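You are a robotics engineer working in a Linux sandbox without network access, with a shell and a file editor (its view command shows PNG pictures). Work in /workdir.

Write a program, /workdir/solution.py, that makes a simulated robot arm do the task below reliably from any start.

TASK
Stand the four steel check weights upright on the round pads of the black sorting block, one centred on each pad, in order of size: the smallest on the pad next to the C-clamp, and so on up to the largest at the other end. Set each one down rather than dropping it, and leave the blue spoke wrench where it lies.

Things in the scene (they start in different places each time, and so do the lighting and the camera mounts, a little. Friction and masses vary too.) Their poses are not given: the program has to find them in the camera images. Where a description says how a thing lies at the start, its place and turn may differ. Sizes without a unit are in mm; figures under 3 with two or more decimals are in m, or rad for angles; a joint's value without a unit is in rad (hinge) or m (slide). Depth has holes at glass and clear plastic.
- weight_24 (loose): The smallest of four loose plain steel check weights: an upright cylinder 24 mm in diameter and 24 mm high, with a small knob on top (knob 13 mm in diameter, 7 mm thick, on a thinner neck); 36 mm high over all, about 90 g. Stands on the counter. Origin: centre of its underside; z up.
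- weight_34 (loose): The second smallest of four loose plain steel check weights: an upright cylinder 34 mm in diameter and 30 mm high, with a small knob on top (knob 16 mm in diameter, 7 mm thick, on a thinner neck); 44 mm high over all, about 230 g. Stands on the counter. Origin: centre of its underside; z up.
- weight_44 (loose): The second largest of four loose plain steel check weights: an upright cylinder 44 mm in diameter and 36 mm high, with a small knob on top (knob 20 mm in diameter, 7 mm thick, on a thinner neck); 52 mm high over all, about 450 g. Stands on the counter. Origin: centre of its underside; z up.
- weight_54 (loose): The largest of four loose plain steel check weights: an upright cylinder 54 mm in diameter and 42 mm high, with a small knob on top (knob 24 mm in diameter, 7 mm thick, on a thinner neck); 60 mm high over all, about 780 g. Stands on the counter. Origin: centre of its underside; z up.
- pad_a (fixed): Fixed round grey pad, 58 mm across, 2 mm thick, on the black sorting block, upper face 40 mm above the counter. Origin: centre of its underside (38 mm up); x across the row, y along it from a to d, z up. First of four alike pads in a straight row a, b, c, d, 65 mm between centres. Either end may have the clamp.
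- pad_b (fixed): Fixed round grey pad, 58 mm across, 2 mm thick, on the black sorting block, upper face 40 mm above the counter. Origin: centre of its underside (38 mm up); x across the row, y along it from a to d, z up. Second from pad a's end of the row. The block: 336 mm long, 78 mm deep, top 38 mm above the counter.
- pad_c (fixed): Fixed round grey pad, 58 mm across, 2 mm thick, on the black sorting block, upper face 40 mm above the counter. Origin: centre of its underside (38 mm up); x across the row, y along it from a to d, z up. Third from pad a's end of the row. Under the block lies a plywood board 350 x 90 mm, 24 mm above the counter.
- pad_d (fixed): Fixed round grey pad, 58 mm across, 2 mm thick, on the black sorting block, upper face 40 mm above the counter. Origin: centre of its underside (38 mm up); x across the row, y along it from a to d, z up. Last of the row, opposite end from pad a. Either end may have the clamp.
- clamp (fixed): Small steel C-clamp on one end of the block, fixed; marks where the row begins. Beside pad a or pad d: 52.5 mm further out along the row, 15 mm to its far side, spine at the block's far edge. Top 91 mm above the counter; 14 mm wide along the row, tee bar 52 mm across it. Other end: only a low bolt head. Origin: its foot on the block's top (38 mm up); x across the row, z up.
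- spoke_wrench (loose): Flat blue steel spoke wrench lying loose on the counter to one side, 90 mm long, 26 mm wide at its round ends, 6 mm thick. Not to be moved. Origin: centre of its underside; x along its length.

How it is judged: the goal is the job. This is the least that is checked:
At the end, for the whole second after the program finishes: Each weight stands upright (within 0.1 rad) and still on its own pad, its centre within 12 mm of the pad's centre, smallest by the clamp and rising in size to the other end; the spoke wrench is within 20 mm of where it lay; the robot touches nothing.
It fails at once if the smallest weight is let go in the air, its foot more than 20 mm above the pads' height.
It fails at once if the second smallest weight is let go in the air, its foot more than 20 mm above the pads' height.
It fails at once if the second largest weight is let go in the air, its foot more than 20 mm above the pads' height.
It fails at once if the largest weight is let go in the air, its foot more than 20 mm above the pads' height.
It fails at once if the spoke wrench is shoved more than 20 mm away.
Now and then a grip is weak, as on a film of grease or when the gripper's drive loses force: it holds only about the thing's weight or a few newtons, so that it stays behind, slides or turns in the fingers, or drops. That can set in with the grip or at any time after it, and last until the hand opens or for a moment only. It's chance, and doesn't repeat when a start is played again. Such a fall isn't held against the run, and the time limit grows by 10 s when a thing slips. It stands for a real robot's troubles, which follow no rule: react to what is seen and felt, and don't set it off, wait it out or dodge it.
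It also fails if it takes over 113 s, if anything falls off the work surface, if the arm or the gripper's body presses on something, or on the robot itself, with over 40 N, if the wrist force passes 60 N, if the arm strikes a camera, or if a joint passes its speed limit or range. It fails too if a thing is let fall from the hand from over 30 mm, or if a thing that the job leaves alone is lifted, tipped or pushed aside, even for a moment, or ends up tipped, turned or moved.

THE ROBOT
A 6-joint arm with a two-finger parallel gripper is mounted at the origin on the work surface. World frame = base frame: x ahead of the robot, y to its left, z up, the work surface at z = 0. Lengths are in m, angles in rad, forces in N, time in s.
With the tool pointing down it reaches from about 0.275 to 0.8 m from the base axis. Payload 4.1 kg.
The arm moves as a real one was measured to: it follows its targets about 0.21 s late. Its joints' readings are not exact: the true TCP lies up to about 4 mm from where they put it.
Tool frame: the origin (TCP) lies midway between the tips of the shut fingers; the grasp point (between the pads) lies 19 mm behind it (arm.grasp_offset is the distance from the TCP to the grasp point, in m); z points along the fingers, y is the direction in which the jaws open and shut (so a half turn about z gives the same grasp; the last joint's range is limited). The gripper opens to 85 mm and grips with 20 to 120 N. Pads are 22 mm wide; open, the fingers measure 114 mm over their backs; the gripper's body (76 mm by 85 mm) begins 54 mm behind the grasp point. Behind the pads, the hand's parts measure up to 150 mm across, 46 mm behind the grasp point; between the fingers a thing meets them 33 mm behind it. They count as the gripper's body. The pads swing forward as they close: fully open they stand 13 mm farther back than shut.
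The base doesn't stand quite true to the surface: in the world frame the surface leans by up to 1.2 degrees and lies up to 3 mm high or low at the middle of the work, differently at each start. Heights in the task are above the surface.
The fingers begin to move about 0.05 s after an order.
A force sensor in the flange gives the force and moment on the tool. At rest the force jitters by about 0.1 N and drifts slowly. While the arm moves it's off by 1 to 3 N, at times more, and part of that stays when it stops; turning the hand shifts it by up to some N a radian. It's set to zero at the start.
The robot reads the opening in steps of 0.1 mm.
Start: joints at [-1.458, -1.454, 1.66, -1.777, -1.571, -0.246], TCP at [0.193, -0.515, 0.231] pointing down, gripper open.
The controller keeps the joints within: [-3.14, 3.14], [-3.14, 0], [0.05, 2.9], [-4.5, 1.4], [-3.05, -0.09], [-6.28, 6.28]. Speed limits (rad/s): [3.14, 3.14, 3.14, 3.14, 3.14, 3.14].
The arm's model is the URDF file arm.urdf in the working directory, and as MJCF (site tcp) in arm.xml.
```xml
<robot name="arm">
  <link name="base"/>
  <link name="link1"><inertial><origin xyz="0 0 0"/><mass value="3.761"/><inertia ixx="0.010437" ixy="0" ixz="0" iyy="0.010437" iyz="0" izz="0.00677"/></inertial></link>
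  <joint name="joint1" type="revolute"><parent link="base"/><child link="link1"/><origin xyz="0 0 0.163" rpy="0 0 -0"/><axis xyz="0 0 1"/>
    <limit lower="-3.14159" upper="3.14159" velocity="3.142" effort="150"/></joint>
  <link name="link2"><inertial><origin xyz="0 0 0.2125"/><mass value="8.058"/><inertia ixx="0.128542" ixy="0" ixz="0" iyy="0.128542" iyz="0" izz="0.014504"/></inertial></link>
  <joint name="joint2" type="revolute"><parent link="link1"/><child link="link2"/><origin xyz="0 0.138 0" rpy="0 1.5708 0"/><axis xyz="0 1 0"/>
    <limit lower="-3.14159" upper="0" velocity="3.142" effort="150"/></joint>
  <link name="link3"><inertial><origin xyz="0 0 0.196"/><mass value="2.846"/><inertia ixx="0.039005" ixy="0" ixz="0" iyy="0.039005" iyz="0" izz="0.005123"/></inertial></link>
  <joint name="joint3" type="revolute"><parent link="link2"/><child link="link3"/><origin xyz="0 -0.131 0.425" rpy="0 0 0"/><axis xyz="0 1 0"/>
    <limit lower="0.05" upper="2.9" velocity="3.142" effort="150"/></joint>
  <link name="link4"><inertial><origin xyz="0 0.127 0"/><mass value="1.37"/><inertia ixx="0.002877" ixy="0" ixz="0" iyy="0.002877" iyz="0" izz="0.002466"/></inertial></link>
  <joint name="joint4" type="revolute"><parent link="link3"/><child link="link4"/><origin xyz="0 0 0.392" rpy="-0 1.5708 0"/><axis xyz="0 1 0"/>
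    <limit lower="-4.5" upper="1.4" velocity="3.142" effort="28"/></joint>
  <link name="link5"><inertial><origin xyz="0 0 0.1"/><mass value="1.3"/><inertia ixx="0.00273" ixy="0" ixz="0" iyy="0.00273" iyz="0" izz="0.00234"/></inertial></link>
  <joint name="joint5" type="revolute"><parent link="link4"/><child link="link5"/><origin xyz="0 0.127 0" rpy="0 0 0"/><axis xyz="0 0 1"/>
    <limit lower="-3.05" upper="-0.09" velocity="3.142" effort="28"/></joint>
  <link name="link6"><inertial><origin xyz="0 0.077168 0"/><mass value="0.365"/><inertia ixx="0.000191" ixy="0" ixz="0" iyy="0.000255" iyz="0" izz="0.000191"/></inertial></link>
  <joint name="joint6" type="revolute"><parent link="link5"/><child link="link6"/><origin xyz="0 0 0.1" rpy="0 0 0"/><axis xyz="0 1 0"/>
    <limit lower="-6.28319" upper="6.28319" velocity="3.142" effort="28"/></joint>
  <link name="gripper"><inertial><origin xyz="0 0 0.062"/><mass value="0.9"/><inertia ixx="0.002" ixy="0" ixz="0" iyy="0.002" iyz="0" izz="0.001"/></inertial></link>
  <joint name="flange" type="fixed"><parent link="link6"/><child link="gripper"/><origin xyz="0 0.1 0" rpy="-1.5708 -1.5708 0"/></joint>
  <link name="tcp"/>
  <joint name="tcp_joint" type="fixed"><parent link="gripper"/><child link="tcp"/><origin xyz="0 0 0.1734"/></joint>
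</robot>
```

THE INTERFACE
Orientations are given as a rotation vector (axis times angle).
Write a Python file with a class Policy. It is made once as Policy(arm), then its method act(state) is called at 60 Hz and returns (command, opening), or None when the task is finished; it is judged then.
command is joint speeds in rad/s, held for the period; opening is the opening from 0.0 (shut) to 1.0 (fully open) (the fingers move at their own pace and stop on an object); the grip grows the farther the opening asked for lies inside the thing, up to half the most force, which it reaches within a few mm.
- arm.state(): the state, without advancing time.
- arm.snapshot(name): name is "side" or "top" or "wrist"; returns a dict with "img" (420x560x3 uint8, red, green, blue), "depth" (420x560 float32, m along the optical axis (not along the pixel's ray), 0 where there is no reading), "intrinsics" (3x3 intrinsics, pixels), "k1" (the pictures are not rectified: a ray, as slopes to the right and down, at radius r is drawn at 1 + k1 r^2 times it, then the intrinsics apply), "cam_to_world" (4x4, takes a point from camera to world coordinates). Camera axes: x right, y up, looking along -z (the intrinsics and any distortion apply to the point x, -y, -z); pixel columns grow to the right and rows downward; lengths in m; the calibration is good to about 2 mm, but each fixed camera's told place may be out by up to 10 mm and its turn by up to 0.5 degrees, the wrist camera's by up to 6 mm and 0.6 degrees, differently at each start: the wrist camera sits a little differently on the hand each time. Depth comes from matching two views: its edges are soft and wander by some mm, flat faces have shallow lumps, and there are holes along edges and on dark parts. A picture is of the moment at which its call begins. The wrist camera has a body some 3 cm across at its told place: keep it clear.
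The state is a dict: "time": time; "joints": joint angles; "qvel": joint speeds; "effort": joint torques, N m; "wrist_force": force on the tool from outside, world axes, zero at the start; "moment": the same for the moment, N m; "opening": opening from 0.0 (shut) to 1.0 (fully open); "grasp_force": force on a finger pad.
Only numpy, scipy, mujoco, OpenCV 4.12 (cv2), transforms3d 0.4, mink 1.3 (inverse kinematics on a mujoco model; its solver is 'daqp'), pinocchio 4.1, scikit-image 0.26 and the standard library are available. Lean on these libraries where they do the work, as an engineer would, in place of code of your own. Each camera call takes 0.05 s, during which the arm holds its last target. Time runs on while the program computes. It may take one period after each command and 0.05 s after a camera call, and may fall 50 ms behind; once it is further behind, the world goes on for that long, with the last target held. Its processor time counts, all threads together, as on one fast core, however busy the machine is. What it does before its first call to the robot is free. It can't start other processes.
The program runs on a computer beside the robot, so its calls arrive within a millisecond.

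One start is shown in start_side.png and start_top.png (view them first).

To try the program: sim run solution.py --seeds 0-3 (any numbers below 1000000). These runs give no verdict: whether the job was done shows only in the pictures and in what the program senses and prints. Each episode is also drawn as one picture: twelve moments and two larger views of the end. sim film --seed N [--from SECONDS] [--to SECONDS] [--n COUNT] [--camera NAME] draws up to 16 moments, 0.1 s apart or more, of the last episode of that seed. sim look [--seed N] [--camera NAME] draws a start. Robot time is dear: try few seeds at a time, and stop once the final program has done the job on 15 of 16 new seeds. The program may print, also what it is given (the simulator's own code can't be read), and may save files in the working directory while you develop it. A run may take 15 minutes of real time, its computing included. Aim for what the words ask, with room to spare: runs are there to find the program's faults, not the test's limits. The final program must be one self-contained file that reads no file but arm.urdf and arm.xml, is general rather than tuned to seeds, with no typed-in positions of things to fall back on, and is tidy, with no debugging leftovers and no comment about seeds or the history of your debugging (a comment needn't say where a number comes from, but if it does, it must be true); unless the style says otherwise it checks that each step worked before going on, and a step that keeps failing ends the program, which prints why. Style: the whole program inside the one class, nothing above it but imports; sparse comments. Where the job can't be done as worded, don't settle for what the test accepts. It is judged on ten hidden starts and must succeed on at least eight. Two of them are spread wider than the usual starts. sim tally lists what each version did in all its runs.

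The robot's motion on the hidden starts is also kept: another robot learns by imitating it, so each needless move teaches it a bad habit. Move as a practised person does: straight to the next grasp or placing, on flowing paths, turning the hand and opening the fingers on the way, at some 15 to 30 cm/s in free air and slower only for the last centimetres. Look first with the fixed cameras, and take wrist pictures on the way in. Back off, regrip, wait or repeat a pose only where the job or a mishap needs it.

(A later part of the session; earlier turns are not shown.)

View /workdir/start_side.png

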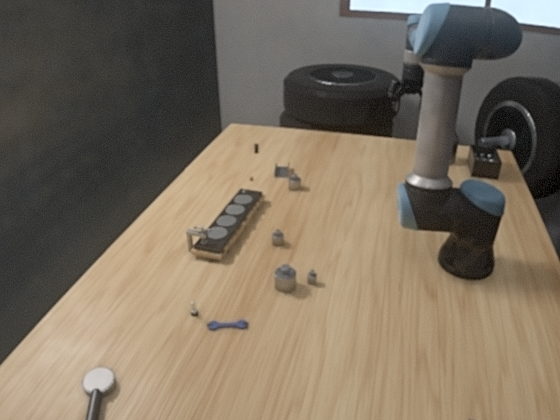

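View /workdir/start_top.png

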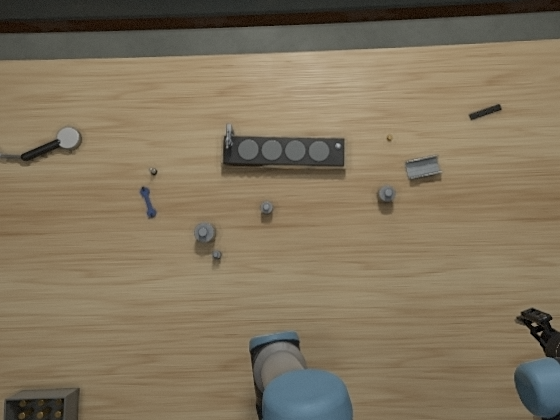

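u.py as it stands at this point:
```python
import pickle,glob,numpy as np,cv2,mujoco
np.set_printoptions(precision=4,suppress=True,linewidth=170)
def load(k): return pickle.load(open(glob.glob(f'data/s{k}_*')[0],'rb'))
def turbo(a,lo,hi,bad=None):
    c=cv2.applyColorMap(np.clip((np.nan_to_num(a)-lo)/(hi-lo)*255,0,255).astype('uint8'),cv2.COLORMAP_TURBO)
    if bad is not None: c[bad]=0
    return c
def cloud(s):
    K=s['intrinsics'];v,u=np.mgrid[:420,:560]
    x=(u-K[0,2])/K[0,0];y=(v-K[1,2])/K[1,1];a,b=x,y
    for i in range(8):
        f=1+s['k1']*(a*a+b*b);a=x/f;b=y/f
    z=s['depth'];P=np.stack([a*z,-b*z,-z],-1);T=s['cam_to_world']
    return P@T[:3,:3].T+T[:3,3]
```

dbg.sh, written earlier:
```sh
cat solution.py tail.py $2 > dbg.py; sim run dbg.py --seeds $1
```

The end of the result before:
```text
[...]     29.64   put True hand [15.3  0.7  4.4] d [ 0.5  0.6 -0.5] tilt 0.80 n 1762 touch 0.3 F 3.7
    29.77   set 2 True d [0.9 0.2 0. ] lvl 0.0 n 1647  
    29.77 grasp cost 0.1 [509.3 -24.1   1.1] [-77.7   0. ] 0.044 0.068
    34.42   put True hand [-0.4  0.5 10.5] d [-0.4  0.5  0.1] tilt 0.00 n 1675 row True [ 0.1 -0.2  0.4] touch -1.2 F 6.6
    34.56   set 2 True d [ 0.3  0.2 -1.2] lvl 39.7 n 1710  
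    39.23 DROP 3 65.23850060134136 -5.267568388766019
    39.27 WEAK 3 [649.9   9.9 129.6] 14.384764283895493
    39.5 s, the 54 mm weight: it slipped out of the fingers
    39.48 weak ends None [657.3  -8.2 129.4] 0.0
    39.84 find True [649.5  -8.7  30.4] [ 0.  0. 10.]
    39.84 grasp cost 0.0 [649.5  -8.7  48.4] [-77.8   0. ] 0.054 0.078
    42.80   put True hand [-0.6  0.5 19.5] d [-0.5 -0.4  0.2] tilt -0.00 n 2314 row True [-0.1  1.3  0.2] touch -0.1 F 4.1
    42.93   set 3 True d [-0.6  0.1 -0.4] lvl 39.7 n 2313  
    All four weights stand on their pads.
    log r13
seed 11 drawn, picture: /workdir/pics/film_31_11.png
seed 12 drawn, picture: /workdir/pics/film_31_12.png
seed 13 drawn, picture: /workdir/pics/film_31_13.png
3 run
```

```bash
cd /workdir; cat > part.py <<'E'

Dbg=Policy
class Policy(Dbg):
    def __init__(s,arm):
        super().__init__(arm);s.dropped=set();s.k=0;s.nf=0
    def find(s,w,v):
        s.nf+=1
        return s.nf>2 and super().find(w,v)
    def strays(s,v):
        r=super().strays(v);s.P('strays',v.name,[(len(c),np.median(c,0)*1e3) for c in r]);return r
    def act(s,st):
        r=super().act(st)
        if r is None: return r
        w=s.held
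        if w and w.index not in s.dropped:
            d=s.tcp()[0]-s.pad(w)
            if (np.linalg.norm(d[:2])<.02 and d[2]<(0,.035,.03,.05)[w.index]) if w.index else np.linalg.norm(d[:2])<.12:
                s.dropped.add(w.index);s.k=(8,2,3,2)[w.index];s.P('SLIDE',w.index,d*1e3)
        if s.k: s.k-=1;return r[0],r[1]+.2
        return r
E
sh dbg.sh 14-14 part.py; cat solution.py
```

```text
seed 14: ran (38.68 s)
  peaks (forces smoothed over 0.04 s; joint_speed as a share of its limit): {'wrist_N': 41.43, 'joint_speed': 0.45}
  printed:
    2.65 see 0 True d [-0.3 -9.3  1.4] lvl -0.1 n 175  [ 21.7  56.6 -88.1]
    4.73 SLIDE 0 [-117.9   18.9   41.3]
    4.78 WEAK 0 [556.6  68.5  83.3] 20.15925943851471
    5.0 s, the 24 mm weight: it slipped out of the fingers
    5.03 weak ends None [622.9  57.8  84.2] 0.0
    6.58 see 3 True d [ 2.2  1.8 -0.9] lvl -0.8 n 457  [-268.2  218.4 -197. ]
    6.58 strays top []
    8.13 see 1 True d [-1.3 -0.6 -0.7] lvl -0.1 n 229  [-280.    -2.9 -225.2]
    8.13 see 2 True d [-0.3 -1.9 -0.5] lvl 0.0 n 308  [-219.4   46.3 -225.2]
    8.13 strays wrist []
    8.13 find False
    8.13 strays top [(15, array([579.5,  67.4,  22.7]))]
    9.78 see 3 True d [ 1.4 -0.6 -0.1] lvl -0.6 n 325  [-181.7  207.4 -251.3]
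    9.78 strays wrist [(52, array([583.3,  59.1,  26.6], dtype=float32))]
    9.78 find True [582.5  62.4   1.2] [ 0.  0. 10.]
    11.13 see 0 True d [-0.1  2.5  0.2] lvl -0.4 n 130  [   0.1   -0.9 -101.9]
    14.62   put True hand [-0.4  0.5  8. ] d [-0.4  0.5 -0.5] tilt -0.00 n 469 row True [-0.5 -0.1  0.1] touch 0.3 F 6.2
    14.75   set 0 True d [ 0.2 -0.   0.4] lvl 40.1 n 480  
    16.52 see 1 True d [-0.9  1.8  0.5] lvl 0.2 n 279  [ -44.9  -38.4 -106.7]
    19.88 SLIDE 1 [-2.  -2.4 33. ]
    19.93 WEAK 1 [643.4 -13.9  68.2] 13.832652568817139
    20.00 weak ends 1 [644.2 -13.4  61.9] 49.82736825942993
    20.97   put False hand [-0.7  0.5  8.5] d [-0.6  0.4 -0. ] tilt -0.00 n 952 row True [ 0.5  0.7 -0.3] touch 21.2 F -0.1
    21.83   put True hand [-0.7  0.4 18.5] d [ 0. -0. 10.] tilt -0.00 n 821 row True [-0.2 -0.2  0.3] touch 0.1 F 5.2
    21.98   set 1 True d [0.2 0.1 0.2] lvl 40.2 n 816  
    23.28 see 2 True d [-1.1 -0.1  0.3] lvl 0.1 n 505  [ -49.6  -32.5 -114.7]
    26.32 SLIDE 2 [-1.5 -1.8 28.3]
    26.37 WEAK 2 [628.1 -76.4  64.5] 10.025272965431213
    26.47 weak ends 2 [628.7 -76.3  58.8] 57.65540421009064
    27.35   put False hand [-1.5  0.3 10.4] d [-1.5  0.1 -0.1] tilt -0.00 n 1642 row True [ 0.4  0.7 -0.5] touch 15.8 F -0.1
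    28.15   put True hand [-1.8  0.  17.1] d [-0.3 -0.3  6.7] tilt -0.00 n 1491 row True [-0.2 -0.1  0.4] touch 0.3 F 4.3
    28.28   set 2 True d [-0.9 -0.   0.1] lvl 40.2 n 1480  
    30.27 see 3 True d [-2.2 -0.8  1.1] lvl -0.2 n 695  [ -33.9   49.3 -122.5]
    34.43 SLIDE 3 [ 0.  -0.2 47.6]
    34.48 WEAK 3 [ 613.8 -138.6   81.1] 13.20337861776352
    34.55 weak ends 3 [ 613.9 -138.7   73.5] 49.813368916511536
    35.57   put False hand [-0.5  0.4 18. ] d [-0.6  0.1 -0.7] tilt 0.00 n 2326 row True [ 0.4 -0.4 -0.5] touch 23.9 F 0.1
    36.35   put True hand [-0.6  0.3 30.8] d [-0.1 -0.1 12.8] tilt 0.00 n 1945 row True [0.1 1.  0.4] touch 0.3 F 5.8
    36.50   set 3 True d [-0.2 -0.   0.3] lvl 40.3 n 1932  
    All four weights stand on their pads.
    log r14
seed 14 drawn, picture: /workdir/pics/film_32_14.png
1 run
from collections import deque
from types import SimpleNamespace

import cv2
import mujoco
import numpy as np
from scipy import ndimage, optimize, signal
from scipy.spatial.transform import Rotation


class Policy:
    """Stands four check weights on the pads of the sorting block, smallest by the clamp.

    Everything is worked out in a frame laid on the counter. A hand pose is (x, y, z, yaw,
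    tilt, roll), with zero angles pointing straight down. Motion is a queue of per-tick pose
    steps to which smooth moves are added, so that they overlap and blend.
    """

    class Mishap(Exception):
        """A step went wrong and may be tried again."""

    RATE = 60
    SPEED, LIFT_SPEED, TURN_SPEED = 0.28, 0.2, 1.4
    STROKE = 0.085
    # diameter, body height, whole height, knob diameter
    SIZES = [(0.024, 0.024, 0.036, 0.013), (0.034, 0.030, 0.044, 0.016),
             (0.044, 0.036, 0.052, 0.020), (0.054, 0.042, 0.060, 0.024)]
    PADS = 0.065 * (np.arange(4) - 1.5)
    PAD_RADIUS, PAD_HEIGHT = 0.029, 0.040
    TIP_CORNER = np.array([0.010, 0.0, -0.0135])  # between the open tips' corners facing the camera
    CELL, MAP_CORNER, MAP_SHAPE = 0.004, np.array([-0.1, -0.9]), (280, 450)
    HEADROOM = 0.026
    TRIES = 8
    UP = np.array([0.0, 0.0, 1.0])

    def __init__(self, arm):
        cv2.setNumThreads(1)
        self.arm = arm
        self.model = mujoco.MjModel.from_xml_path("arm.xml")
        self.data = mujoco.MjData(self.model)
        self.weights = [
            SimpleNamespace(index=i, name=f"the {d * 1000:.0f} mm weight", d=d, r=d / 2, body=body,
                            height=height, knob=knob, foot=None, axis=self.UP, width=d,
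                            hand_foot=None, hand_axis=None, done=False, cramped=False, tries=0)
            for i, (d, body, height, knob) in enumerate(self.SIZES)]
        self.row = self.row_angle = self.clutter = None
        self.state = self.joints = self.pose = None
        self.frame, self.origin = np.eye(3), np.zeros(3)
        self.rays = {}
        self.camera_fix = np.zeros(3)
        self.level = 0.0
        self.registered, self.top_shift = False, np.zeros(3)
        self.plan = np.zeros((0, 6))
        self.forces, self.squeezes = deque(maxlen=15), deque(maxlen=8)
        self.gap = self.STROKE
        self.held = None
        self.job = self.work()
        # Touching memory now, while time is free, makes the first pictures quicker to work through.
        for _ in range(2):
            np.ones(3_500_000) + np.ones(3_500_000)

    def act(self, state):
        self.state = state
        self.forces.append(state["wrist_force"])
        self.squeezes.append(state["grasp_force"])
        try:
            next(self.job)
        except StopIteration:
            return None
        except RuntimeError as why:
            print(f"Giving up: {why}")
            return None
        if len(self.plan):
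            self.pose, self.plan = self.pose + self.plan[0], self.plan[1:]
        step = self.inverse(self.pose) - self.joints
        step /= max(1.0, np.abs(step).max() * self.RATE / 2.5)
        self.joints = self.joints + step
        return step * self.RATE, self.gap / self.STROKE

    # ---- the job

    def work(self):
        self.calibrate_wrist()
        for tries_left in (2, 1, 0):
            try:
                self.survey()
                break
            except self.Mishap as why:
                if not tries_left:
                    raise RuntimeError(why) from None
        self.joints = np.array(self.state["joints"])
        place, turn = self.forward(self.joints)
        self.pose = np.r_[place, Rotation.from_matrix(turn * [1, -1, -1]).as_euler("ZYX")]
        while todo := [w for w in self.weights if not w.done]:
            w = min(todo, key=lambda w: (w.foot is not None, w.cramped, self.pad_taken(w)))
            w.tries += 1
            if w.tries > self.TRIES:
                raise RuntimeError(f"{w.name} is not on its pad after {self.TRIES} tries")
            try:
                if w.foot is None:
                    yield from self.search(w)
                    w.done = self.seated(w, 0.004)
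                if not w.done:
                    yield from self.pick(w)
                    yield from self.put(w)
            except self.Mishap as why:
                print(f"{self.state['time']:.1f} s, {w.name}: {why}")
                self.brake()
        self.move(self.UP * 0.07)
        yield from self.wait(len(self.plan) + 12)
        print("All four weights stand on their pads.")

    def pick(self, w):
        grasp = self.choose_grasp(w)
        top = self.outline(w, w.foot, w.axis)[:, 2].max()
        yield from self.travel(grasp.pose, grasp.gap, top + 0.03)
        foot, axis = w.foot, w.axis
        if not self.locate(w, self.look("wrist")):
            yield from self.wait(len(self.plan) + 12)
            if not self.locate(w, self.look("wrist")):
                w.foot = None
                raise self.Mishap("it is not where it was last seen")
        shift = w.foot - foot
        if not self.registered:
            self.register(w, shift)
        elif np.linalg.norm(shift) > 0.018 or w.axis @ axis < 0.99:
            raise self.Mishap("it has moved")
        pose = grasp.pose + np.r_[shift, 0, 0, 0]
        self.approach(pose)
        while len(self.plan) or self.tcp()[0][2] > pose[2] + 0.004:
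            if np.linalg.norm(self.jolt()) > 10 or not len(self.plan) and self.resting():
                yield from self.back_off(0.03)
                raise self.Mishap("the fingers met something on the way down")
            yield from self.wait(1)
        w.width = grasp.width
        yield from self.grip(w)

    def grip(self, w):
        self.gap = w.width - 0.009
        for _ in range(45):
            yield from self.wait(1)
            width = self.state["opening"] * self.STROKE
            if self.state["grasp_force"] > 20 and abs(width - w.width) < 0.005:
                place, turn = self.tcp()
                w.hand_foot, w.hand_axis = (w.foot - place) @ turn, w.axis @ turn
                self.held = w
                return
        yield from self.release(w)
        raise self.Mishap("no firm grip")

    def put(self, w):
        """Sets the held weight on its pad. If it is not upright in the hand, or the pad is
        taken, it goes to a clear place on the counter, to be picked up afresh."""
        on_pad = w.hand_axis[2] < -0.95 and not self.pad_taken(w)
        spot, yaw = (self.pad(w), self.row_yaw()) if on_pad else self.free_spot(w)
        yield from self.travel(self.setting_pose(w, spot, yaw), self.gap)
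        for _ in range(self.TRIES):
            view = self.look("wrist")
            sure = self.locate_in_hand(w, view) and self.steady_grip()
            if on_pad and w.hand_axis[2] > -0.9:
                return (yield from self.put(w))
            if on_pad:
                self.fit_row(view)
            pose = self.setting_pose(w, self.pad(w) if on_pad else np.r_[spot[:2], self.level], yaw)
            if (yield from self.touch_down(pose, sure)):
                break
        else:
            raise RuntimeError(f"{w.name} cannot be set down")
        yield from self.release(w)
        turn = self.rotation(pose[3:])
        w.foot, w.axis = pose[:3] + turn @ w.hand_foot, turn @ w.hand_axis
        if not self.locate(w, self.look("wrist"), between_fingers=True):
            w.foot = None
            raise self.Mishap("it did not stay where it was set down")
        if on_pad and not self.seated(w, 0.005):
            raise self.Mishap("it is not centred on its pad")
        w.done = on_pad
        for other in self.weights:
            other.cramped = False

    def touch_down(self, pose, sure):
        """Lowers the weight until it touches, slowly over the height that is in doubt.

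        False if the grip changes on the way or the weight is stopped early.
        """
        doubt, speed = (0.003, 0.008) if sure else (0.024, 0.016)
        self.approach(pose + np.r_[self.UP * doubt, 0, 0, 0])
        creep = np.zeros((round((doubt + 0.005) / speed * self.RATE), 6))
        creep[:, 2] = -speed / self.RATE
        self.queue(creep, max(len(self.plan) - 3, 0))
        while len(self.plan):
            above = self.tcp()[0][2] - pose[2]
            slow = above < doubt + 0.001
            touched = self.jolt()[2] > (3 if slow else 8)
            if touched and above < 0.016:
                self.plan = self.plan[:0]
                self.halt()
                break
            if touched or sure and not slow and not self.steady_grip():
                yield from self.back_off(0.005)
                return False
            yield from self.wait(1)
        return True

    def release(self, w):
        self.held = None
        self.gap = w.width + 0.018
        for _ in range(self.RATE):
            yield from self.wait(1)
            if self.state["opening"] * self.STROKE > w.width + 0.008:
                return
        raise RuntimeError("the fingers do not open")

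    def search(self, w):
        """Finds a weight that got away: first from where the hand is, then from farther off."""
        self.gap = max(self.gap, w.d + 0.012)
        for height in (0.11, 0.2, 0.2, 0.2):
            self.move(self.UP * max(0.0, self.level + height - self.goal()[2]))
            yield from self.wait(len(self.plan) + 10)
            view = self.look("wrist")
            self.check_others(w, view)
            if self.find(w, view):
                return
            if height < 0.2:
                continue
            strays = self.strays(self.look("top"))
            x, y = self.goal()[:2]
            aside = np.array([x, y - np.copysign(0.25, y)])
            xy = np.median(strays[0], axis=0)[:2] if strays else aside
            xy = xy * np.clip(np.linalg.norm(xy), 0.32, 0.75) / np.linalg.norm(xy)
            yield from self.travel(np.r_[xy, self.goal()[2], self.row_yaw(), 0, 0], self.gap)
        raise self.Mishap("it cannot be found")

    def check_others(self, lost, view):
        """A falling weight may have knocked the others."""
        place, turn = view.tcp
        for w in self.weights:
            if w is lost or w.foot is None:
                continue
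            here = view.points[np.linalg.norm(view.points[:, :2] - w.foot[:2], axis=1) < w.r]
            if self.locate(w, view):
                w.done = w.done and self.seated(w, 0.008)
            elif len(here) > 200 and here[:, 2].max() < w.foot[2] + 0.01:
                w.foot, w.done = None, False

    def seated(self, w, tolerance):
        return np.linalg.norm(w.foot - self.pad(w)) < tolerance and w.axis[2] > 0.995

    # ---- choosing hand poses

    def pad(self, w):
        return self.row + np.r_[self.PADS[w.index] * self.heading(self.row_angle), 0]

    def pad_taken(self, w):
        return any(np.linalg.norm((self.outline(other, other.foot, other.axis) - self.pad(w))[:, :2],
                                  axis=1).min() < w.r + 0.003
                   for other in self.weights
                   if other is not w and other.foot is not None and not other.done)

    def row_yaw(self):
        """The yaw that puts the jaws across the row."""
        return self.row_angle + np.pi * np.round((-np.pi / 2 - self.row_angle) / np.pi)

    def hand_tilt(self, w):
        """The hand's tilt that stands the held weight up or, if that is too far, lays it level."""
        x, y, z = w.hand_axis
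        if abs(y) > 0.7:
            return 0.0
        tilt = np.arctan2(-x, -z)
        if not -1.2 < tilt < 1.05:
            tilt -= np.copysign(np.pi / 2, tilt)
        return np.clip(tilt, -1.05, 0.9)

    def setting_pose(self, w, spot, yaw):
        angles = np.array([yaw, self.hand_tilt(w), 0])
        turn = self.rotation(angles)
        axis = turn @ w.hand_axis
        below = self.outline(w, np.zeros(3), axis)[:, 2].min() if axis[2] < 0.995 else 0.0
        return np.r_[spot - self.UP * below - turn @ w.hand_foot, angles]

    def grasp_options(self, w):
< truncated lines 328-682 >
... 1])[:3] - place) @ turn
            if np.abs(fix).max() < 0.01:
                self.camera_fix = fix
                return
        print("The fingertips are not clear in the wrist picture; using the camera's told place.")

    def survey(self):
        """Finds the counter, the block, the clamp and the weights with the top camera."""
        self.frame, self.origin = np.eye(3), np.zeros(3)
        view = self.look("top")
        x, y, z = np.moveaxis(view.cloud, -1, 0)
        area = view.valid & (x > 0.15) & (np.hypot(x, y) > 0.22) & (np.hypot(x, y) < 0.88)
        flat = view.cloud[area & (np.abs(z) < 0.04)][::11].astype(float)
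        basis, plane = np.c_[flat[:, :2], np.ones(len(flat))], [0, 0, np.median(flat[:, 2])]
        for tolerance in (0.02, 0.008, 0.004):
            keep = np.abs(basis @ plane - flat[:, 2]) < tolerance
            plane = np.linalg.lstsq(basis[keep], flat[keep, 2], rcond=None)[0]
        self.frame = Rotation.from_rotvec([plane[1], -plane[0], 0]).as_matrix()
        self.origin = self.UP * plane[2]
        view.axes, view.eye = self.frame.T @ view.axes, (view.eye - self.origin) @ self.frame
        cloud = view.cloud = cv2.transform(view.cloud, np.c_[self.frame.T, -self.origin @ self.frame])
        heights = cv2.medianBlur(np.where(view.valid, cloud[..., 2], 0), 3)
        area &= cv2.dilate((heights > 0.12).astype(np.uint8), np.ones((11, 11), np.uint8)) == 0

        labels, count = ndimage.label(area & (heights > 0.028))
        if not count:
            raise self.Mishap("the block is not in sight")
        block = cloud[labels == np.bincount(labels.ravel())[1:].argmax() + 1]
        top = block[block[:, 2] < 0.046, :2].astype(float)
        direction = np.linalg.eigh(np.cov(top.T))[1][:, 1]
        self.row = np.r_[top.mean(axis=0), self.PAD_HEIGHT]
        self.row_angle = np.arctan2(direction[1], direction[0])
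        if not self.fit_row(view):
            raise self.Mishap("the pads are not in sight")
        tall = self.along_row(block[block[:, 2] > 0.058])[0]
        ends = [np.sum(np.abs(tall - end) < 0.02) for end in (-0.15, 0.15)]
        if max(ends) < 2 * min(ends) + 5:
            raise self.Mishap("cannot tell which end has the clamp")
        self.row_angle += np.pi * np.argmax(ends)

        along, across = self.along_row(cloud)
        area &= ~((np.abs(along) < 0.18) & (np.abs(across) < 0.05))
        area &= ~((np.abs(along + 0.15) < 0.02) & (heights > 0.03) & (np.abs(across) < 0.08)
                  & (across * self.along_row(np.zeros(3))[1] < 0))
        labels, count = ndimage.label(area & (heights > 0.014))
        pixel = (view.eye[2] - 0.03) / view.shot["intrinsics"][0, 0]
        blobs, costs = [], []
        for label, box in enumerate(ndimage.find_objects(labels), 1):
            inside = labels[box] == label
            peak = heights[box][inside].max()
            upper = cloud[box][inside & (heights[box] > 0.55 * peak)]
            width = 2 * pixel * np.sqrt(len(upper) / np.pi)
            blobs.append((label, upper[:, :2].mean(axis=0)))
            costs.append([np.hypot(peak + 0.002 - w.height, 0.7 * (width - w.d)) for w in self.weights])
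        if len(blobs) < len(self.weights):
            raise self.Mishap("fewer than four weights are in sight")
        for i, j in zip(*optimize.linear_sum_assignment(costs)):
            if costs[i][j] > 0.016:
                raise self.Mishap(f"{self.weights[j].name} is not in sight")
            self.weights[j].foot = np.r_[blobs[i][1], 0]
            area &= cv2.dilate((labels == blobs[i][0]).astype(np.uint8), np.ones((7, 7), np.uint8)) == 0

        colour = view.shot["img"].astype(int)
        wrench = area & (colour[..., 2] > 1.05 * colour[..., 0]) & (np.abs(heights) < 0.015)
        things = area & (heights > 0.007)
        self.clutter = np.vstack([cloud[things] + self.UP * 0.005, cloud[wrench] + self.UP * 0.015])

    def register(self, w, shift):
        """Shifts what the top camera saw to agree with the first weight the wrist camera saw."""
        self.registered, self.top_shift = True, shift
        self.row = self.row + shift
        self.clutter = self.clutter + shift * [1, 1, 0]
        for other in self.weights:
            if other is not w and other.foot is not None:
                other.foot = other.foot + shift

    def along_row(self, points):
        x, y = points[..., 0] - self.row[0], points[..., 1] - self.row[1]
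        c, s = self.heading(self.row_angle)
        return x * c + y * s, y * c - x * s

    def fit_row(self, view):
        """Fits the row of pads to their rims in a picture, if enough of them shows."""
        height = self.row[2] = self.level + self.PAD_HEIGHT
        level = view.valid & (np.abs(view.cloud[..., 2] - height) < 0.01)
        level = cv2.erode(level.astype(np.uint8), np.ones((3, 3), np.uint8))
        shade = np.log(cv2.GaussianBlur(view.shot["img"][..., 1], (0, 0), 1).astype(np.float32) + 10)
        dx, dy = (cv2.Sobel(shade, cv2.CV_32F, *order) for order in ((1, 0), (0, 1)))
        edges = cv2.Canny((dx * 1000).astype(np.int16), (dy * 1000).astype(np.int16), 200, 400,
                          L2gradient=True)
        rows, columns = np.nonzero(edges & level)
        if len(rows) < 60:
            return False

        def on_plane(pixels):
            rays = self.slopes(view.shot, pixels) @ view.axes.T
            return view.eye[:2] + rays[:, :2] * (height - 0.0005 - view.eye[2]) / rays[:, 2:]

        pixels = np.c_[columns, rows]
        slope = np.c_[dx[rows, columns], dy[rows, columns]]
        slope /= np.linalg.norm(slope, axis=1, keepdims=True)
        rim = on_plane(pixels)
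        tangent = on_plane(pixels + slope[:, ::-1] * [1, -1]) - rim
        inward = tangent[:, ::-1] * [1, -1] / np.linalg.norm(tangent, axis=1, keepdims=True)
        votes = rim + self.PAD_RADIUS * inward
        station = self.PADS[np.abs(self.along_row(votes)[0][:, None] - self.PADS).argmin(axis=1)]
        offsets = votes - self.row[:2] - np.outer(station, self.heading(self.row_angle))
        shifts = self.grid(0.021, 0.003)[:, :2]
        agree = np.sum((offsets[None] - shifts[:, None]) ** 2, axis=2) < 0.007 ** 2
        best = agree.sum(axis=1).argmax()
        rim, inward, station = rim[agree[best]], inward[agree[best]], station[agree[best]]
        if len(rim) < 60 or np.linalg.eigvalsh(inward.T @ inward)[0] < 12:
            return False

        def misfit(p):
            centres = p[:2] + np.outer(station, self.heading(p[2]))
            return np.r_[np.linalg.norm(rim - centres, axis=1) - self.PAD_RADIUS,
                         stiffness * (p[2] - self.row_angle)]

        stiffness = 0.5 if view.name == "wrist" else 0.0
        p = optimize.least_squares(misfit, np.r_[self.row[:2] + shifts[best], self.row_angle],
                                   loss="soft_l1", f_scale=0.001, x_scale=[1, 1, 10], max_nfev=12).x
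        self.row, self.row_angle = np.r_[p[:2], height], p[2]
        return True

    def distance(self, w, points, foot, axis):
        """Signed distance of points from a weight's surface, for one pose or several."""
        relative = points - foot[..., None, :]
        h = (relative @ axis[..., None])[..., 0]
        r = np.sqrt(np.maximum(np.einsum("...i,...i", relative, relative) - h * h, 0))
        nearest = np.inf
        for radius, low, high in ((w.r, 0, w.body), (0.3 * w.knob, w.body - 0.01, w.height),
                                  (w.knob / 2, w.height - 0.007, w.height)):
            a, b = r - radius, np.maximum(low - h, h - high)
            outside = np.sqrt(np.maximum(a, 0) ** 2 + np.maximum(b, 0) ** 2)
            nearest = np.minimum(nearest, outside + np.minimum(np.maximum(a, b), 0))
        return nearest

    def fit_weight(self, w, view, points, feet, axes, usual):
        """Fits a weight to points, from the best of some poses; None if it does not fit.

        An axis that comes out close to `usual` is taken to be that.
        """
        if len(points) < 40:
            return None
        points = points.astype(float)
        axes = np.broadcast_to(axes, feet.shape)
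        d = np.abs(self.distance(w, points[::len(points) // 200 + 1], feet, axes))
        best = np.sum(np.clip(1 - d / 0.004, 0, 1) - 0.4 * ((d > 0.005) & (d < 0.012)), axis=1).argmax()
        foot, axis = self.refine(w, points, feet[best], axes[best], 2)
        if axis @ usual > np.cos(0.1):
            foot, axis = self.refine(w, points, foot + w.body * (axis - usual), usual, 0)
        poses = [(foot, axis)]
        if axis[2] < 0.9:
            poses.append(self.refine(w, points, foot + axis * w.body, -axis, 2))
        fits = []
        for foot, axis in poses:
            d = np.abs(self.distance(w, points, foot, axis))
            on = points[d < 0.002]
            if len(on) < 40 or np.linalg.eigvalsh(np.cov(on.T))[1] < (0.3 * w.r) ** 2:
                continue
            knob = foot + axis * (w.height - 0.0035) + np.vstack([np.eye(3), -np.eye(3)]) * 0.002
            if len(on) > 0.7 * np.sum(d < 0.008) and self.seen_through(view, knob).mean() < 0.5:
                fits.append(SimpleNamespace(foot=foot, axis=axis, support=np.sum(d < 0.0015)))
        return max(fits, key=lambda fit: fit.support, default=None)

    def refine(self, w, points, foot, axis, free_angles):
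        near = points[self.distance(w, points, foot, axis) < 0.008]
        if len(near) < 40:
            return foot, axis
        near = near[::len(near) // 400 + 1]
        across = np.linalg.svd(axis[None])[2][1:1 + free_angles]

        def pose(mm):
            turned = axis + mm[3:] @ across / (1000 * w.body)
            turned = turned / np.linalg.norm(turned)
            return foot + mm[:3] / 1000 + w.body * (axis - turned), turned

        return pose(optimize.least_squares(
            lambda mm: 1000 * self.distance(w, near, *pose(mm)), np.zeros(3 + free_angles),
            loss="soft_l1", f_scale=0.5, ftol=1e-3, max_nfev=15).x)

    def seen_through(self, view, points):
        """Which points the camera sees past, so that nothing can be there."""
        local = (points - view.eye) @ view.axes * [1, -1, -1]
        pixels = cv2.projectPoints(local, np.zeros(3), np.zeros(3), view.shot["intrinsics"],
                                   np.array([view.shot["k1"], 0, 0, 0]))[0][:, 0]
        depth = ndimage.map_coordinates(view.shot["depth"], pixels.T[::-1], order=0)
        return depth > local[:, 2] + 0.006

    def loose_points(self, w, view, centre, between_fingers=False):
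        """The points around a place that are not counter, block, hand or another weight."""
        points = view.points[view.points[:, 2] > self.level + 0.005]
        points = points[np.linalg.norm(points - centre.astype(np.float32), axis=1) < w.r + 0.05]
        place, turn = view.tcp
        tool = (points - place) @ turn
        keep = tool[:, 2] > 0.002
        if between_fingers:
            keep |= (np.abs(tool[:, 1]) < w.width / 2 - 0.002) & (tool[:, 2] > -0.048)
        if self.registered:
            along, across = self.along_row(points)
            keep &= ((np.abs(along) > 0.178) | (np.abs(across) > 0.048)
                     | (points[:, 2] > self.row[2] + 0.004))
            for other in self.weights:
                if other is not w and other.done:
                    keep &= self.distance(other, points, other.foot, other.axis) > 0.004
        return points[keep]

    def locate(self, w, view, between_fingers=False):
        """Looks for a weight near where it is thought to be."""
        foot = w.foot if self.registered else np.r_[w.foot[:2], self.level]
        points = self.loose_points(w, view, foot + w.axis * w.height / 2, between_fingers)
        feet = foot + self.grid(0.008 if between_fingers else 0.028, 0.004)
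        fit = self.fit_weight(w, view, points, feet, w.axis, self.UP)
        if fit:
            w.foot, w.axis = fit.foot, fit.axis
        return bool(fit)

    def locate_in_hand(self, w, view):
        """Measures how the weight sits in the fingers, as it may have slid or turned."""
        place, turn = view.tcp
        middle = place + turn @ (w.hand_foot + w.hand_axis * w.body / 2)
        turns = Rotation.from_euler("y", np.arange(-1.2, 1.21, 0.3)).apply(w.hand_axis) @ turn.T
        slides = np.array([turn[:, 0] * x - self.UP * down
                           for x in (-0.006, 0, 0.006) for down in np.arange(-0.004, 0.025, 0.004)])
        axes = np.repeat(turns, len(slides), axis=0)
        feet = middle + np.tile(slides, (len(turns), 1)) - axes * w.body / 2
        points = self.loose_points(w, view, middle, between_fingers=True)
        fit = self.fit_weight(w, view, points, feet, axes, turn @ w.hand_axis)
        if fit:
            w.hand_foot, w.hand_axis = (fit.foot - place) @ turn, fit.axis @ turn
        return bool(fit)

    def strays(self, view):
        """Clusters of points that stand where nothing is known to be, largest first."""
        place, turn = view.tcp
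        points = view.points + (self.top_shift if view.name == "top" else 0)
        heights = points[:, 2] - self.level
        reach = np.linalg.norm(points[:, :2], axis=1)
        known = self.widen(self.height_map(), 3)[self.cells(points)]
        points = points[(heights > known + 0.012) & ((points - place) @ turn[:, 2] > 0.002)
                        & (heights < 0.11) & (reach > 0.22) & (reach < 0.85) & (points[:, 0] > 0.15)]
        taken = np.zeros(self.MAP_SHAPE, np.uint8)
        taken[self.cells(points)] = 1
        labels, count = ndimage.label(self.widen(taken, 1))
        clusters = [points[labels[self.cells(points)] == k + 1] for k in range(count)]
        return sorted((c for c in clusters if len(c) >= (6 if view.name == "top" else 30)),
                      key=len, reverse=True)

    def find(self, w, view):
        """Looks for a weight anywhere in a wrist picture, standing, leaning or lying."""
        for cluster in self.strays(view)[:3]:
            centre, top = np.median(cluster, axis=0), np.percentile(cluster[:, 2], 97)
            points = self.loose_points(w, view, centre)
            fits = []
            for lean in (0.0, 0.5, 1.0, np.pi / 2, 2.2, np.pi):
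                bearings = np.arange(0, 2 * np.pi, np.pi / 8) if lean else np.zeros(1)
                axes = np.c_[np.sin(lean) * self.heading(bearings), np.full(len(bearings), np.cos(lean))]
                tall = self.outline(w, -axes[0] * w.body / 2, axes[0])[:, 2].max()
                middles = np.r_[centre[:2], top - tall] + self.grid(0.012, 0.006)
                axes = np.repeat(axes, len(middles), axis=0)
                feet = np.tile(middles, (len(bearings), 1)) - axes * w.body / 2
                fits.append(self.fit_weight(w, view, points, feet, axes, self.UP))
            if any(fits):
                fit = max(filter(None, fits), key=lambda fit: fit.support)
                w.foot, w.axis = fit.foot, fit.axis
                return True
        return False
```

```bash
cd /workdir; cat > e5.py <<'E'
exec(open('ed.py').read())
rep("np.r_[xy, self.goal()[2], self.row_yaw(), 0, 0], self.gap)","np.r_[xy, 0, self.row_yaw(), 0, 0], self.gap, self.level + height)")
fn('check_others','''
    def recheck(self, view):
        """Checks that the weights in a picture are still where they were."""
        for w in self.weights:
            if w.foot is None:
                continue
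            if self.locate(w, view):
                w.done = w.done and self.seated(w, 0.008)
            elif self.knob_missing(w, view, w.foot, w.axis):
                w.foot, w.done = None, False
''')
rep("self.check_others(w, view)","self.recheck(view)")
fn('seen_through','''
    def knob_missing(self, w, view, foot, axis):
        """Whether the camera sees past the place where the knob would be."""
        points = foot + axis * (w.height - 0.0035) + np.vstack([np.eye(3), -np.eye(3)]) * 0.002
        local = (points - view.eye) @ view.axes * [1, -1, -1]
        pixels = cv2.projectPoints(local, np.zeros(3), np.zeros(3), view.shot["intrinsics"],
                                   np.array([view.shot["k1"], 0, 0, 0]))[0][:, 0]
        depth = ndimage.map_coordinates(view.shot["depth"], pixels.T[::-1], order=0)
        return np.mean(depth > local[:, 2] + 0.006) > 0.5
''')
rep("""            knob = foot + axis * (w.height - 0.0035) + np.vstack([np.eye(3), -np.eye(3)]) * 0.002
""","")
rep("self.seen_through(view, knob).mean() < 0.5","not self.knob_missing(w, view, foot, axis)")
rep("""                self.brake()
        self.move(self.UP * 0.07)
        yield from self.wait(len(self.plan) + 12)
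""","""                self.brake()
            if all(w.done for w in self.weights):
                self.move(self.UP * 0.07)
                yield from self.wait(len(self.plan) + 10)
                self.recheck(self.look("wrist"))
""")
rep("""        level = view.valid & (np.abs(view.cloud[..., 2] - height) < 0.01)
        level = cv2.erode(level.astype(np.uint8), np.ones((3, 3), np.uint8))
""","""        on_block = view.valid & (np.abs(view.cloud[..., 2] - height) < 0.01)
        on_block = cv2.erode(on_block.astype(np.uint8), np.ones((3, 3), np.uint8))
""")
rep("edges & level","edges & on_block")
rep("        self.level = 0.0\n","        self.level = 0.0  # the counter's height near the hand, as the wrist camera last saw it\n")
rep('''        """Sets the held weight on its pad. If it is not upright in the hand, or the pad is
        taken, it goes to a clear place on the counter, to be picked up afresh."""''','''        """Sets the held weight on its pad.

        If it is not upright in the hand, or the pad is taken, it goes to a clear place on the
        counter, to be picked up afresh.
        """''')
open('solution.py','w').write(s)
E
python e5.py; sed -n '262,640p' solution.py; python -c "
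from u import *
log,_=pickle.load(open('data/r14.pkl','rb'))
print([(round(l['time'],2),round(float(np.linalg.norm(l['wrist_force'])))) for l in log if np.linalg.norm(l['wrist_force'])>22])"
```

```text

    def row_yaw(self):
        """The yaw that puts the jaws across the row."""
        return self.row_angle + np.pi * np.round((-np.pi / 2 - self.row_angle) / np.pi)

    def hand_tilt(self, w):
        """The hand's tilt that stands the held weight up or, if that is too far, lays it level."""
        x, y, z = w.hand_axis
        if abs(y) > 0.7:
            return 0.0
        tilt = np.arctan2(-x, -z)
        if not -1.2 < tilt < 1.05:
            tilt -= np.copysign(np.pi / 2, tilt)
        return np.clip(tilt, -1.05, 0.9)

    def setting_pose(self, w, spot, yaw):
        angles = np.array([yaw, self.hand_tilt(w), 0])
        turn = self.rotation(angles)
        axis = turn @ w.hand_axis
        below = self.outline(w, np.zeros(3), axis)[:, 2].min() if axis[2] < 0.995 else 0.0
        return np.r_[spot - self.UP * below - turn @ w.hand_foot, angles]

    def grasp_options(self, w):
        """Ways to take a weight as it stands, leans or lies: (cost, pose, width across the jaws)."""
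        lean, bearing = np.arccos(np.clip(w.axis[2], -1, 1)), np.arctan2(w.axis[1], w.axis[0])
        swing = lean if lean < 1.75 else lean - np.pi / 2
        low = w.foot + w.axis * max(0.008, w.height - 0.042)
        if lean < 0.1:
            for turn in np.radians(np.arange(-90, 91, 10)):
                yield 0.0, np.r_[low, self.row_yaw() + turn, 0, 0], w.d
            return
        for flip in (0, np.pi):
            yaw = self.unwrap(bearing + flip)
            if lean < 0.32:
                yield 0.0, np.r_[low, yaw, lean * np.cos(flip), 0], w.d
                continue
            # The swing to upright (from knob down: to level) is shared between two tilts of the
            # hand, one at the grasp and one at setting down.
            for tilt in np.linspace(max(0, swing - (0.85 if flip else 1.0)), min(swing, 0.85), 4):
                angles = [yaw, tilt * np.cos(flip), 0]
                past = min(0.01, (w.r - 0.004 - 0.011 * np.sin(tilt)) / np.cos(tilt))
                place = w.foot + w.axis * (w.body / 2 + 0.003) + self.rotation(angles)[:, 2] * past
                yield abs(tilt - swing / 2), np.r_[place, angles], w.d
            if abs(w.axis[2]) < 0.12:
                place = w.foot + w.axis * w.height / 2 - self.UP * min(0.014, w.r - 0.004)
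                yield 14.0, np.r_[place, self.unwrap(yaw + np.pi / 2), 0, 0], w.height

    def choose_grasp(self, w):
        """The grasp with room for the fingers that needs least turning."""
        now, maps, options = self.goal()[3], self.margin_maps(w), []
        nudges = [(0.0, (0, 0, 0)), (14.0, (0.006, 0, 0)), (14.0, (-0.006, 0, 0)),
                  (14.0, (0, 0, -0.25 * w.r))]
        for cost, pose, width in self.grasp_options(w):
            cost += 0.5 * abs(pose[3] - self.row_yaw()) + 0.2 * abs(pose[3] - now)
            turn = self.rotation(pose[3:])
            options += [(cost + awkward + tight, pose + np.r_[turn @ nudge, 0, 0, 0], width, spare)
                        for awkward, nudge in nudges for tight, spare in ((0.0, 0.024), (2.0, 0.012))]
        best, hands = SimpleNamespace(cost=np.inf), {}
        for cost, pose, width, spare in sorted(options, key=lambda option: option[0]):
            if cost >= best.cost:
                break
            gap = width + spare
            if gap not in hands:
                hands[gap] = self.hand_points(gap)
            cost += self.crowding(pose, hands[gap], maps)
            if cost < best.cost:
                best = SimpleNamespace(cost=cost, pose=pose, width=width, gap=gap)
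        w.cramped = best.cost == np.inf
        if w.cramped:
            raise self.Mishap("it is out of reach or there is no room for the fingers")
        return best

    def free_spot(self, w):
        """A clear place on the counter nearby, and a yaw, for setting a weight down."""
        maps, now = self.margin_maps(w), self.goal()
        hand = self.hand_points(w.width + 0.018)
        room = ndimage.distance_transform_edt(maps[0] == 0) * self.CELL
        options = []
        for offset in self.grid(0.2, 0.04)[:, :2]:
            xy = now[:2] + offset
            if 0.36 < np.linalg.norm(xy) < 0.62 and xy[0] > 0.25 and room[self.cells(xy)] > 0.07:
                outward = np.arctan2(xy[1], xy[0]) + (np.pi if self.hand_tilt(w) < 0 else 0)
                for yaw in self.unwrap(outward + np.array([-0.8, 0, 0.8, np.pi])):
                    cost = 8 * np.linalg.norm(offset) + 0.5 * abs(yaw - now[3])
                    options.append((cost, np.r_[xy, self.level], yaw))
        for _, spot, yaw in sorted(options, key=lambda o: o[0]):
            if self.crowding(self.setting_pose(w, spot, yaw), hand, maps) == 0:
                return spot, yaw
        raise RuntimeError(f"no clear place to set {w.name} down")

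    def crowding(self, pose, hand, maps):
        """Zero if the hand has ample room at a pose, infinite if it does not fit or reach."""
        turn = self.rotation(pose[3:])
        wrist = np.linalg.norm((pose[:3] - 0.273 * turn[:, 2])[:2])
        camera = np.linalg.norm((pose[:3] + turn @ [0.074, 0, -0.143])[:2])
        if not 0.27 < wrist < 0.81 or camera < 0.23:
            return np.inf
        points = pose[:3] + hand @ turn.T
        cells, heights = self.cells(points), points[:, 2] - self.level
        for tops, cost in zip(maps, (np.inf, 20.0, 5.0, 2.0, 0.7)):
            if np.any((tops[cells] > 0) & (tops[cells] + 0.002 > heights)):
                return cost
        return 0.0

    def hand_points(self, gap):
        """Points on the hand's outline, in the tool frame."""
        def block(x, y, z):
            axes = [np.linspace(a, b, int((b - a) / step) + 2)
                    for (a, b), step in ((x, 0.012), (y, 0.012), (z, 0.03))]
            return np.stack(np.meshgrid(*axes), -1).reshape(-1, 3)
        inner = gap / 2
        side = np.vstack([block((-0.011, 0.011), (inner, inner + 0.0145), (-0.035, 0)),
                          block((-0.018, 0.018), (inner, inner + 0.026), (-0.06, -0.04)),
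                          block((-0.02, 0.02), (0.02, 0.075), (-0.08, -0.06))])
        return np.vstack([side, side * [1, -1, 1],
                          block((-0.038, 0.038), (-0.043, 0.043), (-0.15, -0.073)),
                          block((0.055, 0.093), (-0.018, 0.018), (-0.16, -0.125))])

    def outline(self, w, foot, axis):
        """Points on a weight's surface."""
        across = np.linalg.svd(axis[None])[2][1:]
        ring = self.heading(np.linspace(0, 2 * np.pi, 32, endpoint=False)) @ across
        rings = [(w.r, h) for h in np.linspace(0, w.body, 6)]
        rings += [(w.r * 0.7, w.body), (w.knob / 2, w.height - 0.007), (w.knob / 2, w.height),
                  (w.knob / 4, w.height)]
        return np.vstack([foot + axis * h + ring * r for r, h in rings])

    def height_map(self, without=None):
        """Heights above the counter of everything known, but for one weight."""
        block = self.grid(0.175, 0.0025)
        block = block[np.abs(block[:, 1]) < 0.046] + self.UP * 0.038
        clamp = self.grid(0.045, 0.0025)
        clamp = clamp[np.abs(clamp[:, 0]) < 0.008] + [-0.15, 0, 0.091]
        turn = Rotation.from_euler("z", self.row_angle).as_matrix()
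        clamp[:, 1] += 0.02 * np.sign(turn[:2, 1] @ self.row[:2])
        parts = [self.clutter, np.vstack([block, clamp]) @ turn.T + np.r_[self.row[:2], 0]]
        parts += [self.outline(w, w.foot - self.UP * self.level, w.axis)
                  for w in self.weights if w is not without and w.foot is not None]
        points = np.vstack(parts)
        tops = np.zeros(self.MAP_SHAPE, np.float32)
        np.maximum.at(tops, self.cells(points), points[:, 2].astype(np.float32))
        return tops

    def margin_maps(self, without):
        tops = self.height_map(without)
        return [self.widen(tops, cells) for cells in range(5)]

    def widen(self, tops, cells):
        return cv2.dilate(tops, cv2.getStructuringElement(cv2.MORPH_ELLIPSE, (2 * cells + 1,) * 2))

    def cells(self, points):
        index = ((points[..., :2] - self.MAP_CORNER) / self.CELL).astype(int)
        index = np.clip(index, 0, np.array(self.MAP_SHAPE) - 1)
        return index[..., 0], index[..., 1]

    # ---- motion

    def travel(self, target, gap, lowest=0.0):
        """Rises and crosses over to above a pose; returns when the descent may begin."""
        start, w = self.goal(), self.held
        delta = target - start
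        length = np.linalg.norm(delta[:2])
        share = np.linspace(0, 1, max(int(length / 0.012), 8))
        bow = self.bow(start[:2], target[:2])

        def along(s):
            return np.outer(s, delta * [1, 1, 0, 1, 1, 1]) + np.outer(4 * s * (1 - s), bow)

        path = start + along(share)
        hand = self.hand_points(w.width if w else max(gap, self.gap))
        if w:
            hand = np.vstack([hand, self.outline(w, w.hand_foot, w.hand_axis)[::3]])
        offsets = hand @ self.rotation(path[:, 3:]).transpose(0, 2, 1)
        tops = self.widen(self.height_map(w), 3)[self.cells(path[:, None, :3] + offsets)]
        needed = (tops - offsets[..., 2]).max(axis=1) + self.level + self.HEADROOM
        if w:
            # The fingertips stay above the weight's own height, so that they cannot jam on it.
            ground = np.minimum((tops * (offsets[..., 2] < 0.01)).max(axis=1), self.PAD_HEIGHT)
            needed = np.maximum(needed, self.level + ground + w.height + 0.005)
        cruise = max(needed.max() + 0.003, lowest, target[2] + 0.025)
        if cruise < start[2] < cruise + 0.015:
            cruise = start[2]

        turning = max(abs(delta[3]), 1.5 * abs(delta[4]))
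        progress = self.profile(max(length / self.SPEED, turning / self.TURN_SPEED))
        climb = cruise - start[2]
        rise = self.profile(climb / self.LIFT_SPEED)
        if climb < 0 and -climb / self.LIFT_SPEED > length / self.SPEED:
            progress = self.profile(max(-climb / self.LIFT_SPEED, turning / self.TURN_SPEED))
        delay = 0
        if climb < 0:
            rise = progress
        else:
            span = len(rise) + len(progress) + 20
            heights = start[2] + climb * self.lagged(rise, 0, span)
            for delay in range(0, len(rise), 2):
                s = self.lagged(progress, delay, span)
                moved = s * max(length, 0.1 * turning) > 0.003
                if np.all(heights[moved] >= np.interp(s[moved], share, needed) - 0.002):
                    break
        self.queue(np.outer(np.diff(rise), np.r_[self.UP * climb, 0, 0, 0]))
        self.queue(np.diff(along(progress), axis=0), delay)
        lead = min(delay + 12, len(self.plan) - 12)
        yield from self.wait(lead)
        self.gap = gap
        yield from self.wait(len(self.plan) - 12)

    def bow(self, start, end):
        """The sideways bulge that keeps a path clear of the arm's base."""
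        s = np.linspace(0, 1, 21)[:, None]
        outward = (start + end) / np.linalg.norm(start + end)
        limit = min(0.32, np.linalg.norm(start), np.linalg.norm(end)) - 0.002
        for bulge in np.arange(0, 0.3, 0.01):
            path = start + s * (end - start) + 4 * s * (1 - s) * bulge * outward
            if np.linalg.norm(path, axis=1).min() > limit:
                break
        return np.r_[bulge * outward, 0, 0, 0, 0]

    def approach(self, pose):
        """Comes down to a pose. A large sideways correction gets a head start on the descent."""
        across = (pose - self.goal()) * [1, 1, 0, 1, 1, 1]
        ticks = self.move(across)
        large = np.linalg.norm(across[:2]) > 0.008 or np.abs(across[3:]).max() > 0.1
        self.move(pose - self.goal(), max(ticks - 14, 0) if large else 0)

    def halt(self):
        """Stops a descent, taking back the lead that the target has on the arm."""
        self.plan[:, 2] = 0
        self.queue(np.tile(np.r_[self.UP * (self.tcp()[0][2] - self.pose[2]) / 4, 0, 0, 0], (4, 1)))

    def back_off(self, height):
        self.halt()
        self.move(self.UP * height)
        yield from self.wait(len(self.plan) + 6)

    def brake(self):
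        self.plan = self.plan[:1] * np.linspace(1, 0, 12)[:, None] if len(self.plan) else self.plan

    def wait(self, ticks):
        for _ in range(ticks):
            w = self.held
            if w and self.state["opening"] * self.STROKE < self.gap + 0.002:
                self.held, w.foot = None, None
                raise self.Mishap("it slipped out of the fingers")
            yield

    def move(self, delta, delay=0):
        delta = np.r_[delta, np.zeros(6 - len(delta))]
        if np.abs(delta).max() < 1e-5:
            return 0
        progress = self.profile(max(np.linalg.norm(delta[:3]) / self.LIFT_SPEED,
                                    np.abs(delta[3:]).max() / self.TURN_SPEED))
        self.queue(np.outer(np.diff(progress), delta), delay)
        return len(progress)

    def queue(self, steps, delay=0):
        plan = np.zeros((max(len(self.plan), delay + len(steps)), 6))
        plan[:len(self.plan)] = self.plan
        plan[delay:delay + len(steps)] += steps
        self.plan = plan

    def profile(self, seconds):
        """Progress from 0 to 1, tick by tick, of a move that takes `seconds` at full speed."""
        ramp = np.clip(0.12 + 0.5 * seconds, 0.16, 0.4)
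        speed = np.convolve(np.ones(round(max(seconds, ramp) * self.RATE)),
                            np.hanning(round(ramp * self.RATE) + 2)[1:-1])
        return np.r_[0, np.cumsum(speed) / speed.sum()]

    def lagged(self, progress, delay, ticks):
        """Progress as the arm follows it: the lag rounds off corners."""
        ordered = np.r_[np.zeros(delay), progress, np.ones(ticks)][:ticks]
        return signal.lfilter([0.15], [1, -0.85], ordered)

    def goal(self):
        return self.pose + self.plan.sum(axis=0)

    def steady_grip(self):
        return min(self.squeezes) > 40 and np.ptp(self.squeezes) < 2

    def resting(self):
        return np.abs(self.state["qvel"]).max() < 0.01

    def jolt(self):
        return self.forces[-1] - np.median(self.forces, axis=0)

    # ---- kinematics

    def forward(self, joints):
        self.data.qpos[:] = joints
        mujoco.mj_kinematics(self.model, self.data)
        site = self.data.site("tcp")
        return (site.xpos - self.origin) @ self.frame, self.frame.T @ site.xmat.reshape(3, 3)

    def inverse(self, pose):
        joints, jacobian, wanted = self.joints.copy(), np.zeros((6, 6)), self.rotation(pose[3:])
        for _ in range(2):
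            place, turn = self.forward(joints)
            mujoco.mj_comPos(self.model, self.data)
            mujoco.mj_jacSite(self.model, self.data, jacobian[:3], jacobian[3:], 0)
            twist = Rotation.from_matrix(wanted @ turn.T).as_rotvec()
            error = np.r_[self.frame @ (pose[:3] - place), self.frame @ twist]
            joints += np.linalg.solve(jacobian.T @ jacobian + 1e-5 * np.eye(6), jacobian.T @ error)
        return np.clip(joints, self.model.jnt_range[:, 0] + 0.03, self.model.jnt_range[:, 1] - 0.03)

    def tcp(self):
        return self.forward(self.state["joints"])

    def rotation(self, angles):
        return Rotation.from_euler("ZYX", angles).as_matrix() * [1, -1, -1]

    def heading(self, angle):
        return np.stack([np.cos(angle), np.sin(angle)], axis=-1)

    def unwrap(self, yaw):
        return (yaw + 1.5 * np.pi) % (2 * np.pi) - 1.5 * np.pi

    def grid(self, half, step):
        line = np.arange(-half, half + step / 2, step)
        return np.stack(np.meshgrid(line, line, [0.0]), -1).reshape(-1, 3)

    # ---- seeing

    def slopes(self, shot, pixels):
        """Rays in camera axes, of unit depth, through pixels (column, row)."""
        k = shot["intrinsics"]
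        drawn = ray = ((pixels - k[:2, 2]) / [k[0, 0], k[1, 1]]).astype(np.float32)
        for _ in range(3):
            ray = drawn / (1 + shot["k1"] * (ray[..., :1] ** 2 + ray[..., 1:] ** 2))
        return np.stack([ray[..., 0], -ray[..., 1], -np.ones_like(ray[..., 0])], -1)

    def look(self, name):
        place, turn = self.forward(self.arm.state()["joints"])
        shot = self.arm.snapshot(name)
        depth = shot["depth"]
        if name not in self.rays:
            rows, columns = np.indices(depth.shape)
            self.rays[name] = self.slopes(shot, np.stack([columns, rows], -1))
        axes = self.frame.T @ shot["cam_to_world"][:3, :3]
        eye = (shot["cam_to_world"][:3, 3] - self.origin) @ self.frame
        if name == "wrist":
            eye = eye + turn @ self.camera_fix
        depth = np.where(depth > 0, depth, cv2.medianBlur(depth, 3))
        cloud = cv2.transform(self.rays[name] * depth[..., None], np.c_[axes, eye])
        view = SimpleNamespace(name=name, shot=shot, axes=axes, eye=eye, cloud=cloud,
                               valid=depth > 0, tcp=(place, turn))
        step = cv2.morphologyEx(depth, cv2.MORPH_GRADIENT, np.ones((3, 3), np.uint8))
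        sharp = view.valid & (step < 10 * depth / shot["intrinsics"][0, 0])
        view.points = cloud[::2, ::2][sharp[::2, ::2]]
        if name == "wrist":
            z = view.points[:, 2]
            near = np.abs(view.points[:, :2] - place[:2].astype(np.float32)) < 0.12
            counter = z[near[:, 0] & near[:, 1] & (np.abs(z - self.level) < 0.02)]
            if len(counter) > 1000:
                self.level = float(np.median(counter))
        return view

    def calibrate_wrist(self):
        """Finds how the wrist camera sits from where it sees the corners of the open fingertips."""
        place, turn = self.tcp()
        shot = self.arm.snapshot("wrist")
        red, depth = shot["img"][..., 0], shot["depth"]
        rows, columns = np.indices(depth.shape)
        self.rays["wrist"] = self.slopes(shot, np.stack([columns, rows], -1))
        close = ((depth > 0) & (depth < 0.18)).astype(np.uint8)
        hand = cv2.dilate(close, np.ones((9, 9), np.uint8)) > 0
        around = (cv2.dilate(close, np.ones((31, 31), np.uint8)) > 0) & ~hand
        middle, corners = depth.shape[1] // 2, []
        for side in (-1, 1):
            half = (side * (columns - middle) > 0) & (np.abs(columns - middle) < 130)
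            tip = half & (rows < np.argmax((hand & half).sum(axis=1) > 12) + 25)
            finger = hand & tip & (red < 0.68 * np.median(red[around & tip]))
            top = np.argmax(finger.sum(axis=1) >= 6)
            inner = np.where(finger, side * columns, np.inf)[top + 2:top + 8].min(axis=1)
            corners.append((side * (np.median(inner) - 0.5), top - 0.5))
        if np.isfinite(corners).all():
            left, right = self.slopes(shot, np.array(corners))
            seen = (left + right) / 2 * self.STROKE / np.linalg.norm(left - right)
            fix = self.TIP_CORNER - ((shot["cam_to_world"] @ np.r_[seen, 1])[:3] - place) @ turn
            if np.abs(fix).max() < 0.01:
[(17.78, 33), (20.03, 33), (20.05, 35), (20.07, 23), (24.6, 37), (26.48, 36), (34.57, 61), (34.58, 55), (34.6, 51), (34.62, 39), (34.63, 23)]
```

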